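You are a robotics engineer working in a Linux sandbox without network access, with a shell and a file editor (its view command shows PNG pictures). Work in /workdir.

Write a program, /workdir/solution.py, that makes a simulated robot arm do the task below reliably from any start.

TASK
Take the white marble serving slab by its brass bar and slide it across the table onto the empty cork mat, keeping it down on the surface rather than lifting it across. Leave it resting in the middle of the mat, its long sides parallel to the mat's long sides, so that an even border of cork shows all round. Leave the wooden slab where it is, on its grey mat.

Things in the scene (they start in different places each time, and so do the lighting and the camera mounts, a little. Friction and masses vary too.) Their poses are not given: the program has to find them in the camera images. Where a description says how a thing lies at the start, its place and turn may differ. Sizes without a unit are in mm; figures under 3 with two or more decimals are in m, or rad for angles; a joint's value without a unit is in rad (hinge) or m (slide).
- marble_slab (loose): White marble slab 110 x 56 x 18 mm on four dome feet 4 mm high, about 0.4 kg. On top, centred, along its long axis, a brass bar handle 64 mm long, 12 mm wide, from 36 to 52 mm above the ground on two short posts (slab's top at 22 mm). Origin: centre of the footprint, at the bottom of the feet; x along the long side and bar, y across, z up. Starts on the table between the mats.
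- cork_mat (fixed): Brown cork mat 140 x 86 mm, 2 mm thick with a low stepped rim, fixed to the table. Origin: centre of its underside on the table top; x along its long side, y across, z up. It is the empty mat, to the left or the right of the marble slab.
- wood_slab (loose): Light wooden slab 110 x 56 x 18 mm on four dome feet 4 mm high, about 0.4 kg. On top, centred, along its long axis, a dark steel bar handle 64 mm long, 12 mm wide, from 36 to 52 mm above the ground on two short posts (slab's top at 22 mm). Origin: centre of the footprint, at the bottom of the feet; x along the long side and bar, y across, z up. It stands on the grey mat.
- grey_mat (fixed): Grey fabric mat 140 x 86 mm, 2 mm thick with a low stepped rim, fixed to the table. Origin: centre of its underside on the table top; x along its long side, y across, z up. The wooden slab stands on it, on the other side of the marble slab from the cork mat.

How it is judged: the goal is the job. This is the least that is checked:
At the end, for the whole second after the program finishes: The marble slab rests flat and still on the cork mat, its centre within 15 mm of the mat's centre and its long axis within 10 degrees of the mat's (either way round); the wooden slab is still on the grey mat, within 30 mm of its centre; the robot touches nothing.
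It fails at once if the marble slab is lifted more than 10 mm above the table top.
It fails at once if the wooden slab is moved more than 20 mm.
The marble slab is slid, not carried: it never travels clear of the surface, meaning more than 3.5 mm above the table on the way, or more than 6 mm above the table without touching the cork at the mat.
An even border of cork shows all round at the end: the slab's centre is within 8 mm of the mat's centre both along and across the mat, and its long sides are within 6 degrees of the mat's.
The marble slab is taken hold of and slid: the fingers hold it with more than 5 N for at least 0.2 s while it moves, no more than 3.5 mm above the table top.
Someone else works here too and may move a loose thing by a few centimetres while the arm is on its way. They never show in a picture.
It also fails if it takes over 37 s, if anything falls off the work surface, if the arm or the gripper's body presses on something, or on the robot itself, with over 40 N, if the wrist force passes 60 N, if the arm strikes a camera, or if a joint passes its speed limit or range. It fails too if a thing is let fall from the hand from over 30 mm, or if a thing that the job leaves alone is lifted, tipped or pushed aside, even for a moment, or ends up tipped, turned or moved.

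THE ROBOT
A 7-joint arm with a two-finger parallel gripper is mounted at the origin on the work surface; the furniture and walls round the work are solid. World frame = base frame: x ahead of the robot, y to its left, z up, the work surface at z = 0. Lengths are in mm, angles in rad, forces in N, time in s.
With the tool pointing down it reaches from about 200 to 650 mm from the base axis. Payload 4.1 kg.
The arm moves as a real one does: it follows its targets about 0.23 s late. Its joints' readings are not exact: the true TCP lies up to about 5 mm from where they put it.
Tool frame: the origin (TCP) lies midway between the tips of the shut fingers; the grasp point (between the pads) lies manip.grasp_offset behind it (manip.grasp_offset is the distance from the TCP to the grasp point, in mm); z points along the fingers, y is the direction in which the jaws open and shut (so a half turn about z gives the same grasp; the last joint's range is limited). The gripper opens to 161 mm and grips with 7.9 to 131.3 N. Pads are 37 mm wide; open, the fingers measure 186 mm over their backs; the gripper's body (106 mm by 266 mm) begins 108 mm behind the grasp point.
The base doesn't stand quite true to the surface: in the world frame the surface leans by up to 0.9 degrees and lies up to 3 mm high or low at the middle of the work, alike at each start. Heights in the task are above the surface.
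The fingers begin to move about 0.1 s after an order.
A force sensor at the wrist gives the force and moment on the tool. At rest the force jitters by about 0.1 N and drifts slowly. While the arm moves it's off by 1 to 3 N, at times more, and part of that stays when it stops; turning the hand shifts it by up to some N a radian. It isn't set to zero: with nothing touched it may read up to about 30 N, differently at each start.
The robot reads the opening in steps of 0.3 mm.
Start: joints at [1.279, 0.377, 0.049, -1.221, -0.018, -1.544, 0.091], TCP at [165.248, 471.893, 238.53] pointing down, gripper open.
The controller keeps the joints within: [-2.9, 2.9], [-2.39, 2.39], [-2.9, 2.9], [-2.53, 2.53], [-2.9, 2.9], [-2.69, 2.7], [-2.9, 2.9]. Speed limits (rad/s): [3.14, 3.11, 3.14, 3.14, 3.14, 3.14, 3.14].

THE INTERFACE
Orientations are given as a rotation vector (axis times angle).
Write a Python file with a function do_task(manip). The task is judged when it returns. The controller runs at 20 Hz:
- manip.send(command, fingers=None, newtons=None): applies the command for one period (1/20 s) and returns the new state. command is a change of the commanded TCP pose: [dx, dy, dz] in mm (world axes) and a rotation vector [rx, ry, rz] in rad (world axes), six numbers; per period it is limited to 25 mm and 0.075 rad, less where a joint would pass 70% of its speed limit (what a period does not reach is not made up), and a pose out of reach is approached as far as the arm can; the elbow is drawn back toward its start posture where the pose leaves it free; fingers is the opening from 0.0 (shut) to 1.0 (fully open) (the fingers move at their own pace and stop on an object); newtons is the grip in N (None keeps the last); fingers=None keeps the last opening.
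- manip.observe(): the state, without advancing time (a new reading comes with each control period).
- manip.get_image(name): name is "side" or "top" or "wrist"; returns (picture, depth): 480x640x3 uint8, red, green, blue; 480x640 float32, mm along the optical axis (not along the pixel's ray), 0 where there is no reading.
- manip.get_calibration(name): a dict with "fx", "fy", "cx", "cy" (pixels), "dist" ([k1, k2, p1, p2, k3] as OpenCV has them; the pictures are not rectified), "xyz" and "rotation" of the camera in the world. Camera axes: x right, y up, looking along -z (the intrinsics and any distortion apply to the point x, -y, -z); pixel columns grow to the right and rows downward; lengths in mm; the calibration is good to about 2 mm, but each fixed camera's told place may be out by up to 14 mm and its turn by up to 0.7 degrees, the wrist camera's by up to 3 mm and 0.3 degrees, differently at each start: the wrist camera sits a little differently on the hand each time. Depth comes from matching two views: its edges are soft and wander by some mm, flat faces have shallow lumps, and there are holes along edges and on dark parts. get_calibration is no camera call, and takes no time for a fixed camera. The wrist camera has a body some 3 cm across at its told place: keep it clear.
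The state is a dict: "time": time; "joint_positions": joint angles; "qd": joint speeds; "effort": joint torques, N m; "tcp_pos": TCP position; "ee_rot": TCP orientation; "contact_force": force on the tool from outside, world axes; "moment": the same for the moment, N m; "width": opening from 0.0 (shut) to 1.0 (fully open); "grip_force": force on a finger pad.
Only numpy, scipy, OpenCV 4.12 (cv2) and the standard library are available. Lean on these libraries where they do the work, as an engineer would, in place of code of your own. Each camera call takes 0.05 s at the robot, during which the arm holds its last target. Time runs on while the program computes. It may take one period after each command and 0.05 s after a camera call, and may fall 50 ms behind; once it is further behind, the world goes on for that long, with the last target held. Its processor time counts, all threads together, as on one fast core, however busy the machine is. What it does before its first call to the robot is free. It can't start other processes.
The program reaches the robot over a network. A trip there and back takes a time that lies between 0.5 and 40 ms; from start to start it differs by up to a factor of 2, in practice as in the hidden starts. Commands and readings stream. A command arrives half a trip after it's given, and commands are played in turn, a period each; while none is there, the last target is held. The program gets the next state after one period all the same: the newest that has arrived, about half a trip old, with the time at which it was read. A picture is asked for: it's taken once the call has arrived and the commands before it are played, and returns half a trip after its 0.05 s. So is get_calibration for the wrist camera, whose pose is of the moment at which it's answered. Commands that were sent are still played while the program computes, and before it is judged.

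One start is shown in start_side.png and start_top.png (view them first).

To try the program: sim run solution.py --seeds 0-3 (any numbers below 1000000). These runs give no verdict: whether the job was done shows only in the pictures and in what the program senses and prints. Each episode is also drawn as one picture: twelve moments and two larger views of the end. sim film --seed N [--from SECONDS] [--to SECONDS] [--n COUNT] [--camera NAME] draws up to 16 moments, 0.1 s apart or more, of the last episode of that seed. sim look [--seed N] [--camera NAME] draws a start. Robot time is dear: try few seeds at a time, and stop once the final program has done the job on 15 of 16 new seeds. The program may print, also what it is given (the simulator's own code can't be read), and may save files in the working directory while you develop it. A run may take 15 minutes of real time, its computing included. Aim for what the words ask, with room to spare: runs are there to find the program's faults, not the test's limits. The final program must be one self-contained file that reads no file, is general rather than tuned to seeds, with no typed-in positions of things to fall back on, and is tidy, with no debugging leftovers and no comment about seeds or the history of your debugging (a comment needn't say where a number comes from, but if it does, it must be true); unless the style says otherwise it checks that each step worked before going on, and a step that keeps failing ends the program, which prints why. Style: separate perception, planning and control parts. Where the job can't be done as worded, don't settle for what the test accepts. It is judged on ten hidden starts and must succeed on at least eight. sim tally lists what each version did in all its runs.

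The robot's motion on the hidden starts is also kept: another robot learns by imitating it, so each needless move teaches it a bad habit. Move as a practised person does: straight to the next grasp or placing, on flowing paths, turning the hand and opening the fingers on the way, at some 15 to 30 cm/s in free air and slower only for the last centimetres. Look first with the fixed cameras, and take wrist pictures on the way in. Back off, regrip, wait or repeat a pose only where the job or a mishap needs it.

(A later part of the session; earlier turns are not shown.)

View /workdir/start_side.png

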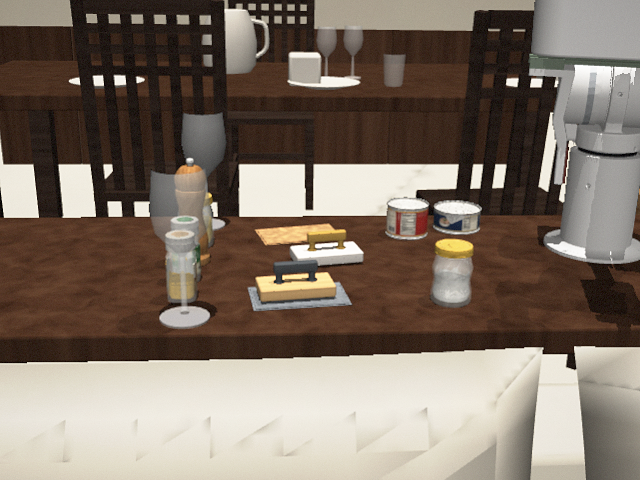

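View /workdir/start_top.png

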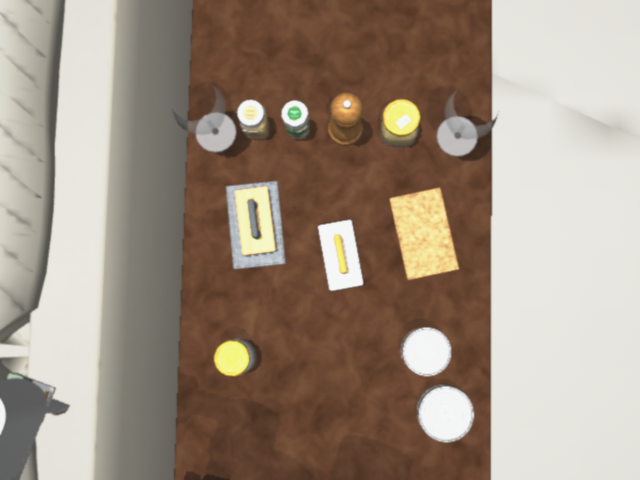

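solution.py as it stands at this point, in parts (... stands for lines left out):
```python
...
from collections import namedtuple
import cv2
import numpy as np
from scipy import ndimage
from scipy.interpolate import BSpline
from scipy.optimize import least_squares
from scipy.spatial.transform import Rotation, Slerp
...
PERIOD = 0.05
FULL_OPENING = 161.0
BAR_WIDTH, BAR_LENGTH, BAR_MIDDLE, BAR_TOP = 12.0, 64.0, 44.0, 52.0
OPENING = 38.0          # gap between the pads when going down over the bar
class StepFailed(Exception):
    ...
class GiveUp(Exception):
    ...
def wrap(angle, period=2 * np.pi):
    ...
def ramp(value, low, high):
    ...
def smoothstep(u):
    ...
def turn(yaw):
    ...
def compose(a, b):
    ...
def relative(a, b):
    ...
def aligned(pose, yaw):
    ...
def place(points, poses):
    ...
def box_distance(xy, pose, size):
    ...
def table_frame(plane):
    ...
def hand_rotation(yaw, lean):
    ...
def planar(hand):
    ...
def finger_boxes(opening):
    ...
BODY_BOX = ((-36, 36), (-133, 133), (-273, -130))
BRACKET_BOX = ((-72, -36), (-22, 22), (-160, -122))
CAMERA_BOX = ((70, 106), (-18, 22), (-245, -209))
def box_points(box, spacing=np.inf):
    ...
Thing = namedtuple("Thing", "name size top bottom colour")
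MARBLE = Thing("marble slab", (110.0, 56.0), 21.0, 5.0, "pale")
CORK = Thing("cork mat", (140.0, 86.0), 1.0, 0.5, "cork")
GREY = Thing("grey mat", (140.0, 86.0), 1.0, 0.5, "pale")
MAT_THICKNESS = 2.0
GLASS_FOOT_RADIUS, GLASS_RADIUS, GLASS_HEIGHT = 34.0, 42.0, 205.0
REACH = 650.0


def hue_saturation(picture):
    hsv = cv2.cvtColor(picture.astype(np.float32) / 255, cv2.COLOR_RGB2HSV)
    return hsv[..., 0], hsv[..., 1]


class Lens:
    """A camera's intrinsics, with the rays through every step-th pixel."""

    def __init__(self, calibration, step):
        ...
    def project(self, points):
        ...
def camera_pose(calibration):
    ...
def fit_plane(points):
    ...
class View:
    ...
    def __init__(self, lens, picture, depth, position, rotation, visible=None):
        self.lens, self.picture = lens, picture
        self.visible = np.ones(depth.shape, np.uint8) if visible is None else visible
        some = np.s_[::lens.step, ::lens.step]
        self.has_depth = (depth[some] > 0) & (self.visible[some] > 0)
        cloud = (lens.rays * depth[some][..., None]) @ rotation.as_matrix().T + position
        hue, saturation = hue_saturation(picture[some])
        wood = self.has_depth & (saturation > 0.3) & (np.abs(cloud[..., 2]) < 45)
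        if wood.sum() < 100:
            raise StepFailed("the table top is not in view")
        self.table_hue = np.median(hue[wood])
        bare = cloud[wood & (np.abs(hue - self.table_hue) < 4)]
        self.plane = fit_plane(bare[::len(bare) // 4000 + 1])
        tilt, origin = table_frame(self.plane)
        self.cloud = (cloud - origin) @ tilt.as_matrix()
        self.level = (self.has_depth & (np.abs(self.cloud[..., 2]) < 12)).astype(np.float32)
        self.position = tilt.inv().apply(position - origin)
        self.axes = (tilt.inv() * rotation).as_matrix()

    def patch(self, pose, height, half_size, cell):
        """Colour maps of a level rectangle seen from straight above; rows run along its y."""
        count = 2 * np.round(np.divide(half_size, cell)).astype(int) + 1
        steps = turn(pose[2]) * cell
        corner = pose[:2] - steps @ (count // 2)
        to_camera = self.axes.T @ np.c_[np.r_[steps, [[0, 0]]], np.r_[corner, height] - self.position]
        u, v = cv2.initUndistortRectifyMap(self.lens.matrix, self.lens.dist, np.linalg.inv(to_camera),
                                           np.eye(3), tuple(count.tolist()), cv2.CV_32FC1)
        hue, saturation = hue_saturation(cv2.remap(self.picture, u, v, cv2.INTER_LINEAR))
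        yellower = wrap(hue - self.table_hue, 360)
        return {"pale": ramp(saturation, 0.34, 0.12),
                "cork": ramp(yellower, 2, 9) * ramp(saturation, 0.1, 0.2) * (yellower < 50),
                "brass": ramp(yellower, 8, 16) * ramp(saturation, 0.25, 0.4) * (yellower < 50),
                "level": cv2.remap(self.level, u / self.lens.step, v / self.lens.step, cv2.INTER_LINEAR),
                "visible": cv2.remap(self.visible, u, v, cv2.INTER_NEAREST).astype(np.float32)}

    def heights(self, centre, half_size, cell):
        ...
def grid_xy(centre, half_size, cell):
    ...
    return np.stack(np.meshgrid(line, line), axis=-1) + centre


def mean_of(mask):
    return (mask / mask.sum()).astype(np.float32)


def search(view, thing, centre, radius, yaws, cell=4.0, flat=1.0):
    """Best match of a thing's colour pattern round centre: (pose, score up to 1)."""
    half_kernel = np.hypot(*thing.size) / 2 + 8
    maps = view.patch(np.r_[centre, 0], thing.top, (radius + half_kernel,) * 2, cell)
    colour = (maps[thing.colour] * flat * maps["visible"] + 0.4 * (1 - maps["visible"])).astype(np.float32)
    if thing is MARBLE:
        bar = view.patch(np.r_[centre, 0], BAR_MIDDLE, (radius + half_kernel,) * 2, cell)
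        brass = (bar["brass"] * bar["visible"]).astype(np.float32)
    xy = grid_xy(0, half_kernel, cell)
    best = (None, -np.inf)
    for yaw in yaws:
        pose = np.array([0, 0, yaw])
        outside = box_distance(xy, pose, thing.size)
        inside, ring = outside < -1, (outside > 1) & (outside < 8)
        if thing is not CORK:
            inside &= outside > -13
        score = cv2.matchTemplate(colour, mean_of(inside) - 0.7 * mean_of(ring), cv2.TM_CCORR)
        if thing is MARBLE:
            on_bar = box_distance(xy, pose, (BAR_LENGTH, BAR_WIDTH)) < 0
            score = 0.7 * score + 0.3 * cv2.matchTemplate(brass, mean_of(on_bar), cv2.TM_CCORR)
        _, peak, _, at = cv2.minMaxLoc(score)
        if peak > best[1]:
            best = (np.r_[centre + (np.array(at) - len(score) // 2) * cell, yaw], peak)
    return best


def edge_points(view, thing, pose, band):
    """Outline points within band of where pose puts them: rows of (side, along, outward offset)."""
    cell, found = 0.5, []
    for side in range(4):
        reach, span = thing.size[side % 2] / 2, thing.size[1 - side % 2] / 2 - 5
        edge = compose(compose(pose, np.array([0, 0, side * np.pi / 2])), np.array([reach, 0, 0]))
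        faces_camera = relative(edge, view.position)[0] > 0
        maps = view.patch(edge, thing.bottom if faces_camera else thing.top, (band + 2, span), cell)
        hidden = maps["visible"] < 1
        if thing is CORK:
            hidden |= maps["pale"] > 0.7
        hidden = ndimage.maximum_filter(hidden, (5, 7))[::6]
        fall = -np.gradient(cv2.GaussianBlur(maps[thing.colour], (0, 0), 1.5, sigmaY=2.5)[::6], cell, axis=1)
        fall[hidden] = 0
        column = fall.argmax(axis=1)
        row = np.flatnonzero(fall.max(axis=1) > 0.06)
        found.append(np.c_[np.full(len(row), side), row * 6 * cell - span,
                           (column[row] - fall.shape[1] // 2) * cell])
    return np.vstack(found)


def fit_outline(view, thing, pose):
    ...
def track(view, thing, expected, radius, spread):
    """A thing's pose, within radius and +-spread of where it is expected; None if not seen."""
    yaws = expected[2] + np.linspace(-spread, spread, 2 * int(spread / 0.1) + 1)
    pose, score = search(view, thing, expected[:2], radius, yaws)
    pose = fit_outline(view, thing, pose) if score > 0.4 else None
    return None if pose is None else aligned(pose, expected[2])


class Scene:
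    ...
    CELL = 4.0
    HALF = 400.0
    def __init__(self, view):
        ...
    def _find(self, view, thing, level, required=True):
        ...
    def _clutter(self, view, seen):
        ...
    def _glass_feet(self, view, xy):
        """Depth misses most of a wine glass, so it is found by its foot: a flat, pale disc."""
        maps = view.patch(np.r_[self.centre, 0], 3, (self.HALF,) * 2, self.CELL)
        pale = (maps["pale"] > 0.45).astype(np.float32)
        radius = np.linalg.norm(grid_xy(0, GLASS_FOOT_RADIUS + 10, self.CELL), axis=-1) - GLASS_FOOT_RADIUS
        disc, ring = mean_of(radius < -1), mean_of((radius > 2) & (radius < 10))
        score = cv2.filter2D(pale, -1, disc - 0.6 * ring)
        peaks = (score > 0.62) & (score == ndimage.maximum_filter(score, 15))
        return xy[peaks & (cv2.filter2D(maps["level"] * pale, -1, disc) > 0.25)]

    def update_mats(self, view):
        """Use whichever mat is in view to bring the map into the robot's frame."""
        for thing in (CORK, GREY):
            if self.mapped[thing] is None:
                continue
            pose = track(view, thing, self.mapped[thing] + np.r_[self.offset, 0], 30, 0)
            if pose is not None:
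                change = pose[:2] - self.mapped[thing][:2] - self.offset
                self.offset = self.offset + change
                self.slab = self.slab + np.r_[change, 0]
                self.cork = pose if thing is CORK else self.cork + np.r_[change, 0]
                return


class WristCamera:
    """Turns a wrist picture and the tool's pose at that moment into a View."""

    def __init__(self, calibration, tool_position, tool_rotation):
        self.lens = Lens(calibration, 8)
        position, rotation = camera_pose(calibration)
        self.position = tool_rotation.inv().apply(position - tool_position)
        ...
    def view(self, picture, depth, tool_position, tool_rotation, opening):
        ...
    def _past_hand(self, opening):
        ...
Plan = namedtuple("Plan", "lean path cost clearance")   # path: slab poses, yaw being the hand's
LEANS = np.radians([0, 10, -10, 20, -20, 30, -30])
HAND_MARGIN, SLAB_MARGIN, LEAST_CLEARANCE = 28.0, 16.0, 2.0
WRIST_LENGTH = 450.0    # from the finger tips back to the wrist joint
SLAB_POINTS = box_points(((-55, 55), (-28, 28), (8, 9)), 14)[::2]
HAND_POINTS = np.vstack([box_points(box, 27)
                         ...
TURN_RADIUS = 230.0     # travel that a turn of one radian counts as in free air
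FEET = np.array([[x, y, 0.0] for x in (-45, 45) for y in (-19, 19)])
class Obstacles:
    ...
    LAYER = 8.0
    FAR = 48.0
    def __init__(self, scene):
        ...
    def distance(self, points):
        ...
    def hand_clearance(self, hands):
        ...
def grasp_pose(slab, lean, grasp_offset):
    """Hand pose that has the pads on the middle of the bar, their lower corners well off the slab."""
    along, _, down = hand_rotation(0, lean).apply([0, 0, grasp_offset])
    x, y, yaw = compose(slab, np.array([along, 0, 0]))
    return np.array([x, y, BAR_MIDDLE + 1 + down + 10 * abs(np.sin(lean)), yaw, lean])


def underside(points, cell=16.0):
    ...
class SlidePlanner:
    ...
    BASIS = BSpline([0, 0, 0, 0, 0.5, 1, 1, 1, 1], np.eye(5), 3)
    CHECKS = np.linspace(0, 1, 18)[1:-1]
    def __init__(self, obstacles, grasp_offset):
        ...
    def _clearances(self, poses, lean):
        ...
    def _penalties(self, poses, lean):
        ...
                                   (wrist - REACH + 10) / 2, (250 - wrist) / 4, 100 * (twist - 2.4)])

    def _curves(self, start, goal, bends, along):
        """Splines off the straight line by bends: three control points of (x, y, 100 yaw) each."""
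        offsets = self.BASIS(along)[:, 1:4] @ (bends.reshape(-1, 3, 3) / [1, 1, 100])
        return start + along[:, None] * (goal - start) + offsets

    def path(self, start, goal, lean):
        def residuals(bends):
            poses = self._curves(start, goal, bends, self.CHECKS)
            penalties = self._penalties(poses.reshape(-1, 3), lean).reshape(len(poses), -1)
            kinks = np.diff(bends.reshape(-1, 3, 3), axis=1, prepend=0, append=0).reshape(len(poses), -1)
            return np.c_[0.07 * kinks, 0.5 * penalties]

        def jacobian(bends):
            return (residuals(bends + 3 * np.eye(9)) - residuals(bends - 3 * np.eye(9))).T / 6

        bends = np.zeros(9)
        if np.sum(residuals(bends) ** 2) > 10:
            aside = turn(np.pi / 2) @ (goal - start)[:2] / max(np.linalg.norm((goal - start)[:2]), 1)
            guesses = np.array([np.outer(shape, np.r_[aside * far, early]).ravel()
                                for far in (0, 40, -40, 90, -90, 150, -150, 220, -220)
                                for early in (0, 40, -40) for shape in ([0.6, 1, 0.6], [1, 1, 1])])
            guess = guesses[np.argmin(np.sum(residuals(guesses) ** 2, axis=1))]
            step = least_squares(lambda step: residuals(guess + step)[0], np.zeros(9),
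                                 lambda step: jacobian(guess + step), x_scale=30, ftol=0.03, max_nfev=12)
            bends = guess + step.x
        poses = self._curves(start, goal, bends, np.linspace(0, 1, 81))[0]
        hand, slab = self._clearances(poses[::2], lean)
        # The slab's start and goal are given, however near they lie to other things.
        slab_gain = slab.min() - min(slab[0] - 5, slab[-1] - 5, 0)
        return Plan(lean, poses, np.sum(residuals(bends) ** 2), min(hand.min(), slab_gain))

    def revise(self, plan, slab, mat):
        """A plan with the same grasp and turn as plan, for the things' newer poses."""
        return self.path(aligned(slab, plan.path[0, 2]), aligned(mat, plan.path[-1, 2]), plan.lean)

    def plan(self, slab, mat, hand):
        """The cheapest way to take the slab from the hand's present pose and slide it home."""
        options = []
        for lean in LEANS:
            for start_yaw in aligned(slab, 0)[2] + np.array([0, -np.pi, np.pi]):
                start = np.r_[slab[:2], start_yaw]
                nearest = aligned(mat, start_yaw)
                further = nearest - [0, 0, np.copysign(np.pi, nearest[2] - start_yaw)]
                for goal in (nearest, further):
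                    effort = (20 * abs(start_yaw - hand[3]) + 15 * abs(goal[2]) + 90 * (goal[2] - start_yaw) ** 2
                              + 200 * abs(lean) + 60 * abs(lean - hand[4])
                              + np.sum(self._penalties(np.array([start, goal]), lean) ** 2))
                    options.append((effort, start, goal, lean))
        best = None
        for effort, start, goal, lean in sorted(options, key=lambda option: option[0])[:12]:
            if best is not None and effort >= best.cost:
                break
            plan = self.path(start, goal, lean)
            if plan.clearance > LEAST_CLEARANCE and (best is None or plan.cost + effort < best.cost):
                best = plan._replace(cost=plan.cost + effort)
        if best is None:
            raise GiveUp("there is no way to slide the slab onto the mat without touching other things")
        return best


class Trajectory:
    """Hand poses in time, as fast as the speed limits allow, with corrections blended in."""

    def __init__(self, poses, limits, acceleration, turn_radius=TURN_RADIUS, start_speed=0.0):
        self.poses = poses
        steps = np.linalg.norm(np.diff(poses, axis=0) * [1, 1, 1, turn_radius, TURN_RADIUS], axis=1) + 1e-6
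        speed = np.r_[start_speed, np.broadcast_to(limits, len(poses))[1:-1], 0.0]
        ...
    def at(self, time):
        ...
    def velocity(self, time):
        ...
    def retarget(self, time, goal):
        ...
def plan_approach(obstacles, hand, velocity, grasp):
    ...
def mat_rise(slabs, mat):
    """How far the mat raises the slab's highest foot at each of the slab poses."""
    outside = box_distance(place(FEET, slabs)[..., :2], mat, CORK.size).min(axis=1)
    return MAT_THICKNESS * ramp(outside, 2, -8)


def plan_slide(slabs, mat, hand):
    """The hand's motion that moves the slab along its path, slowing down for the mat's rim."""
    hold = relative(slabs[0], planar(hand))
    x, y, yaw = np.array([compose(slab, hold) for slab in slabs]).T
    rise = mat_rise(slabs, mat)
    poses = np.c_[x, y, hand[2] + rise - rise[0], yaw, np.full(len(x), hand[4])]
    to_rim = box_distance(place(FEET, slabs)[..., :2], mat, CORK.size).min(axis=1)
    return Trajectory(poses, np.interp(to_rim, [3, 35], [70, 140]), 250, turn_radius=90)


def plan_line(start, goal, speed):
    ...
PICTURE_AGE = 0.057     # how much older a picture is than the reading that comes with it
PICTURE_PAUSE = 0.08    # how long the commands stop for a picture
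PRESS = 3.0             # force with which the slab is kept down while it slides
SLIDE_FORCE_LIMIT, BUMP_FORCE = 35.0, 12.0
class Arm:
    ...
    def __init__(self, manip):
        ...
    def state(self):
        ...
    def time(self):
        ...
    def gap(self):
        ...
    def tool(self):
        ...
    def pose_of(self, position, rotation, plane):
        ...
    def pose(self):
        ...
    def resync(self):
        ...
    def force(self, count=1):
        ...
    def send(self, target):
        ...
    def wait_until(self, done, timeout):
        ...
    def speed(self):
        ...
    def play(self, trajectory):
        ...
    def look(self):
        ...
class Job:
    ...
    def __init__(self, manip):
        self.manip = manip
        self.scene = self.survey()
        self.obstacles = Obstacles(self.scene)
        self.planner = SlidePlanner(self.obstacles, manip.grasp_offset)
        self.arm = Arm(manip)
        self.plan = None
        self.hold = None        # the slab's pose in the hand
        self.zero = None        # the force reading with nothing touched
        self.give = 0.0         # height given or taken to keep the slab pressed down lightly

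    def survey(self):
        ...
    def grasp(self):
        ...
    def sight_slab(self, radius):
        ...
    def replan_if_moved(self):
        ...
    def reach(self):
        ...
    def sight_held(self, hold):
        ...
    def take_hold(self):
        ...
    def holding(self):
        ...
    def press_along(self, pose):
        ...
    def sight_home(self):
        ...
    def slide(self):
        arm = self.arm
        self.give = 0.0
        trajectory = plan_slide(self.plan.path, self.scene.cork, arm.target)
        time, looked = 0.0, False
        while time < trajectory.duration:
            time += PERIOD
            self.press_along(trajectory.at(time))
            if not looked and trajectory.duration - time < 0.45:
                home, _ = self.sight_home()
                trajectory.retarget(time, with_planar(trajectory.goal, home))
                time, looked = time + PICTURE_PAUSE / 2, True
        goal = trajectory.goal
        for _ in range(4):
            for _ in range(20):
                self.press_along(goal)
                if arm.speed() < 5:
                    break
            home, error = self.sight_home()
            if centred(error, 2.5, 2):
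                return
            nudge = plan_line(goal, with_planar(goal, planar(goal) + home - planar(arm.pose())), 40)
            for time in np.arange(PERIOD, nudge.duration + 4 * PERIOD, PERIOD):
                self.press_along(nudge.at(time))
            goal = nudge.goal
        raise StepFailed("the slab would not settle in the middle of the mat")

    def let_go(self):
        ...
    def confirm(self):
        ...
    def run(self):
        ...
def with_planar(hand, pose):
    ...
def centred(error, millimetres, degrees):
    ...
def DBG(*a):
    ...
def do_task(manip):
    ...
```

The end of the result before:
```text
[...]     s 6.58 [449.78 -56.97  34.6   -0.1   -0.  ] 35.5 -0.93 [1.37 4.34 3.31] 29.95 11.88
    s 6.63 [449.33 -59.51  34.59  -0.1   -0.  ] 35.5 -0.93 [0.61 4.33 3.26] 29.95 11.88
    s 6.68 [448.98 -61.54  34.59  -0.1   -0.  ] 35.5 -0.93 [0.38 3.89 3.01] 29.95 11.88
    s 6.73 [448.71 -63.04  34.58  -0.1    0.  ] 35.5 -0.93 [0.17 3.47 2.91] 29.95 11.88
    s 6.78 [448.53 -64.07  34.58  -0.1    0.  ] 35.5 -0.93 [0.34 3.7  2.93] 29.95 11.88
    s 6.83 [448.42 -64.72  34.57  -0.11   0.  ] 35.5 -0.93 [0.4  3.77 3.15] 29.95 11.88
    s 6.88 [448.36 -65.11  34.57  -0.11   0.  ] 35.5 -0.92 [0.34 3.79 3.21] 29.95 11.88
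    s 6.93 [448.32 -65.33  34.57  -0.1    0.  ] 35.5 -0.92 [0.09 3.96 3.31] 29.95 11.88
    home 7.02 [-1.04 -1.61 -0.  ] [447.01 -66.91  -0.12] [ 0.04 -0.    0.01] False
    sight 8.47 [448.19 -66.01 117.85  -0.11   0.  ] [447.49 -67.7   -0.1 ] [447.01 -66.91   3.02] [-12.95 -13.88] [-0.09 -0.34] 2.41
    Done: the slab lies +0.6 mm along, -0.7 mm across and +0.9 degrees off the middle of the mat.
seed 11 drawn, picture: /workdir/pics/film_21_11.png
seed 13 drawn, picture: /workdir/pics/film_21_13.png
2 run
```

```bash
cd /workdir; sim film --seed 11 --from 6.5 --to 9.5 --n 9 --camera wrist
```

View /workdir/pics/film_21_11.png

```text
picture: /workdir/pics/part_0_11.png
```

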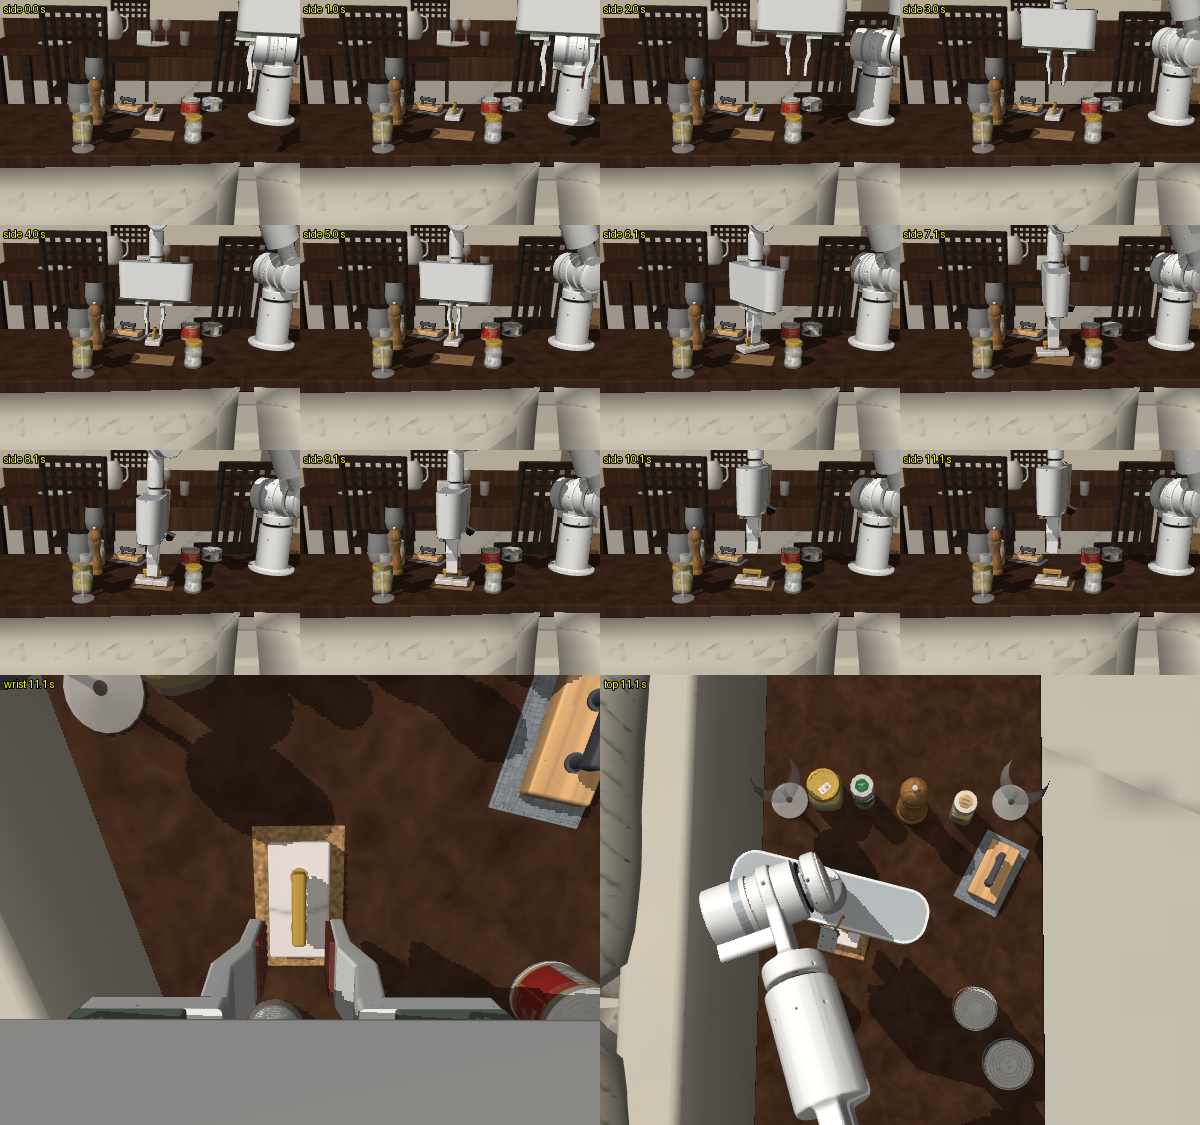

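```bash
cd /workdir; cat > dev/ed.py <<'E'
s=open('solution.py').read()
def rep(a,b):
    global s
    assert s.count(a)==1,(s.count(a),a)
    s=s.replace(a,b)
def between(a,b,new):
    global s
    i=s.index(a);j=s.index(b,i) if b else len(s)
    s=s[:i]+new+s[j:]
def save(): open('solution.py','w').write(s)
E
cat > dev/e2.py <<'E'
from ed import *
rep('''def hue_saturation(picture):
    hsv = cv2.cvtColor(picture.astype(np.float32) / 255, cv2.COLOR_RGB2HSV)
    return hsv[..., 0], hsv[..., 1]
''','''def hsv(picture):
    return cv2.split(cv2.cvtColor(picture.astype(np.float32) / 255, cv2.COLOR_RGB2HSV))
''')
rep("hue, saturation = hue_saturation(picture[some])","hue, saturation, value = hsv(picture[some])")
rep("self.table_hue = np.median(hue[wood])","self.table_hue, self.table_value = np.median(hue[wood]), np.median(value[wood])")
rep("hue, saturation = hue_saturation(cv2.remap","hue, saturation, value = hsv(cv2.remap")
rep('''                "level": cv2''','''                "light": value > 1.1 * self.table_value,
                "level": cv2''')
rep('''pale = (maps["pale"] > 0.45).astype''','''pale = ((maps["pale"] > 0.45) & maps["light"]).astype''')
rep('''    colour = (maps[thing.colour] * flat * maps["visible"] + 0.4 * (1 - maps["visible"])).astype(np.float32)
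''','''    colour = np.where(hidden(maps, thing), 0.4, maps[thing.colour] * flat).astype(np.float32)
''')
rep('''def search(''','''def hidden(maps, thing):
    """Where the hand, or the slab lying on the cork, may cover the thing."""
    return (maps["visible"] < 1) | ((maps["pale"] > 0.7) & (thing is CORK))


def search(''')
rep('''        inside, ring = outside < -1, (outside > 1) & (outside < 8)
        if thing is not CORK:
            inside &= outside > -13
''','''        inside, ring = (outside < -1) & (outside > -13), (outside > 1) & (outside < 8)
''')
rep('''        hidden = maps["visible"] < 1
        if thing is CORK:
            hidden |= maps["pale"] > 0.7
        hidden = ndimage.maximum_filter(hidden, (5, 7))[::6]
''','')
rep("fall[hidden] = 0","fall[ndimage.maximum_filter(hidden(maps, thing), (5, 7))[::6]] = 0")
rep("fit_outline(view, thing, pose) if score > 0.4 else None","fit_outline(view, thing, pose) if score > 0.3 else None")
between("    def update_mats","class WristCamera",'''    def update_mats(self, view):
        """Bring the map into the robot's frame by the cork mat or, until that is seen, the grey one."""
        for thing, mapped in self.mapped.items():
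            pose = None if mapped is None else track(view, thing, mapped + np.r_[self.offset, 0], 30, 0)
            if pose is None:
                continue
            change = np.r_[pose[:2] - mapped[:2] - self.offset, 0]
            self.offset = self.offset + change[:2]
            self.slab, self.cork = self.slab + change, self.cork + change
            if thing is CORK:
                self.cork, self.mapped = pose, {CORK: mapped}
            return thing
        return None


''')
rep("30, -30]","30, -30, 38, -38]")
rep('''    """Hand pose that has the pads on the middle of the bar, their lower corners well off the slab."""
    along, _, down = hand_rotation(0, lean).apply([0, 0, grasp_offset])
    x, y, yaw = compose(slab, np.array([along, 0, 0]))
''','''    """Hand pose with the pads on the bar; a leaning hand holds nearer the end that it leans toward."""
    along, _, down = hand_rotation(0, lean).apply([0, 0, grasp_offset])
    x, y, yaw = compose(slab, np.array([along + 22 * np.sin(lean), 0, 0]))
''')
between("    def path(self","    def revise",'''    def _guesses(self, start, goal):
        """Bends that swing to either side, early or late, with the turn made early or late."""
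        ahead = (goal - start)[:2] / max(np.linalg.norm((goal - start)[:2]), 1)
        return np.array([np.outer(shape, np.r_[turn(np.pi / 2) @ ahead * far, 0]).ravel()
                         + np.outer([0.8, 1, 0.8], [0, 0, early]).ravel()
                         for far in (0, 40, -40, 90, -90, 150, -150, 220, -220)
                         for shape in ([0.7, 1, 0.7], [1, 0.7, 0.2], [0.2, 0.7, 1]) for early in (0, 40, -40)])

    def _scattered(self):
        """Many far wider bends, for when the way leads right round something."""
        random = np.random.default_rng(0)
        common, own = random.normal(size=(500, 1, 3)), random.normal(size=(500, 3, 3))
        return ((common + 0.6 * own) * [100, 100, 45]).reshape(-1, 9)

    def path(self, start, goal, lean, wide=False):
        def residuals(bends):
            poses = self._curves(start, goal, bends, self.CHECKS)
            penalties = self._penalties(poses.reshape(-1, 3), lean).reshape(len(poses), -1)
            kinks = np.diff(bends.reshape(-1, 3, 3), axis=1, prepend=0, append=0).reshape(len(poses), -1)
            return np.c_[0.06 * kinks, 0.45 * penalties]

        def jacobian(bends):
            return (residuals(bends + 3 * np.eye(9)) - residuals(bends - 3 * np.eye(9))).T / 6

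        def cost(bends):
            return np.sum(residuals(bends) ** 2, axis=1)

        def improve(guess):
            return guess + least_squares(lambda step: residuals(guess + step)[0], np.zeros(9),
                                         lambda step: jacobian(guess + step), x_scale=30, ftol=0.02, max_nfev=14).x

        bends = np.zeros(9)
        if cost(bends) > 10:
            guesses = self._scattered() if wide else self._guesses(start, goal)
            bends = min(map(improve, guesses[np.argsort(cost(guesses))[:4 if wide else 1]]), key=cost)
        poses = self._curves(start, goal, bends, np.linspace(0, 1, 81))[0]
        hand, slab = self._clearances(poses[::2], lean)
        # The slab's start and goal are given, however near they lie to other things.
        slab_gain = slab.min() - min(slab[0] - 5, slab[-1] - 5, 0)
        return Plan(lean, poses, cost(bends)[0], min(hand.min(), slab_gain))

''')
between("        best = None\n        for effort","class Trajectory",'''        options.sort(key=lambda option: option[0])
        best = None
        for wide, count in ((False, 10), (True, 6)):
            for effort, start, goal, lean in options[:count]:
                if best is not None and effort >= best.cost:
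                    break
                plan = self.path(start, goal, lean, wide)
                if plan.clearance > LEAST_CLEARANCE and (best is None or plan.cost + effort < best.cost):
                    best = plan._replace(cost=plan.cost + effort)
            if best is not None:
                return best
        raise GiveUp("there is no way to slide the slab onto the mat without touching other things")


''')
rep("ramp(outside, 2, -8)","ramp(outside, -3, -14)")
rep("np.interp(to_rim, [3, 35], [70, 140]), 250, turn_radius=90)","np.interp(to_rim, [0, 35], [90, 150]), 320, turn_radius=75)")
rep("        self.give = 0.0\n        traj","        self.give = -0.5\n        traj")
save()
E
python3 dev/e2.py;  OMP_NUM_THREADS=1 OPENBLAS_NUM_THREADS=1 python3 dev/t.py | sed 's/\[[^]]*\] \[[^]]*\] //'
```

View /workdir/dev/a.png

```text
s0 True lean 0.0 yaw [ 78. -14.] cost 242 hand 30.0 slab [22. 45.] 19.0 T 3.2 238.0 [0.02 0.11 0.05 0.02 0.01]
s1 True lean -20.0 yaw [-7. 13.] cost 132 hand 30.0 slab [48. 19.] 19.0 T 3.7 238.0 [0.02 0.14 0.04 0.02 0.01]
s2 True lean -30.0 yaw [-59. -12.] cost 467 hand 13.0 slab [48. 18.] 18.0 T 4.2 238.0 [0.02 0.11 0.03 0.06 0.01]
s3 True lean -10.0 yaw [69.  3.] cost 220 hand 23.0 slab [22. 47.] 15.0 T 3.6 238.0 [0.01 0.1  0.03 0.09 0.01]
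s6 True lean -38.0 yaw [-35.  -3.] cost 240 hand 27.0 slab [45. 48.] 19.0 T 4.0 238.0 [0.01 0.1  0.03 0.01 0.01]
s7 True lean 0.0 yaw [-27.  -7.] cost 46 hand 28.0 slab [48. 26.] 26.0 T 4.1 238.0 [0.01 0.1  0.03 0.06 0.01]
s9 True lean -10.0 yaw [-62.   8.] cost 227 hand 31.0 slab [42. 29.] 29.0 T 4.3 238.0 [0.01 0.1  0.03 0.01 0.01]
s11 True lean 0.0 yaw [ 78. -13.] cost 237 hand 28.0 slab [17. 46.] 17.0 T 3.5 238.0 [0.01 0.1  0.03 0.01 0.01]
s14 True lean -10.0 yaw [43. 11.] cost 106 hand 24.0 slab [17. 23.] 15.0 T 3.3 238.0 [0.01 0.1  0.03 0.06 0.01]
s16 True lean -38.0 yaw [-53.  -4.] cost 330 hand 24.0 slab [32. 24.] 24.0 T 4.2 238.0 [0.01 0.1  0.03 0.08 0.01]
s18 True lean 0.0 yaw [-36. -12.] cost 57 hand 34.0 slab [21. 44.] 21.0 T 3.9 238.0 [0.01 0.1  0.03 0.01 0.01]
s20 True lean -10.0 yaw [-92.   1.] cost 458 hand 22.0 slab [ 8. 18.] 8.0 T 4.5 238.0 [0.01 0.11 0.03 0.15 0.01]
s21 True lean -10.0 yaw [-16. -12.] cost 109 hand 23.0 slab [42. 14.] 14.0 T 3.9 238.0 [0.01 0.1  0.03 0.06 0.01]
s23 True lean -38.0 yaw [ 65. -12.] cost 3850 hand 2.0 slab [28. 31.] 12.0 T 3.8 238.0 [0.01 0.1  0.03 0.72 0.01]
s24 True lean 0.0 yaw [-10.   0.] cost 86 hand 34.0 slab [42.  9.] 9.0 T 3.8 238.0 [0.01 0.1  0.03 0.01 0.01]
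s25 True lean 0.0 yaw [-11.  -3.] cost 77 hand 23.0 slab [11. 48.] 11.0 T 4.1 238.0 [0.01 0.1  0.03 0.01 0.01]
s28 True lean -10.0 yaw [ -5. -13.] cost 82 hand 26.0 slab [25. 21.] 21.0 T 3.5 238.0 [0.01 0.1  0.03 0.01 0.01]
s29 True lean 0.0 yaw [28.  5.] cost 31 hand 46.0 slab [48. 33.] 33.0 T 3.6 238.0 [0.01 0.1  0.03 0.01 0.01]
```

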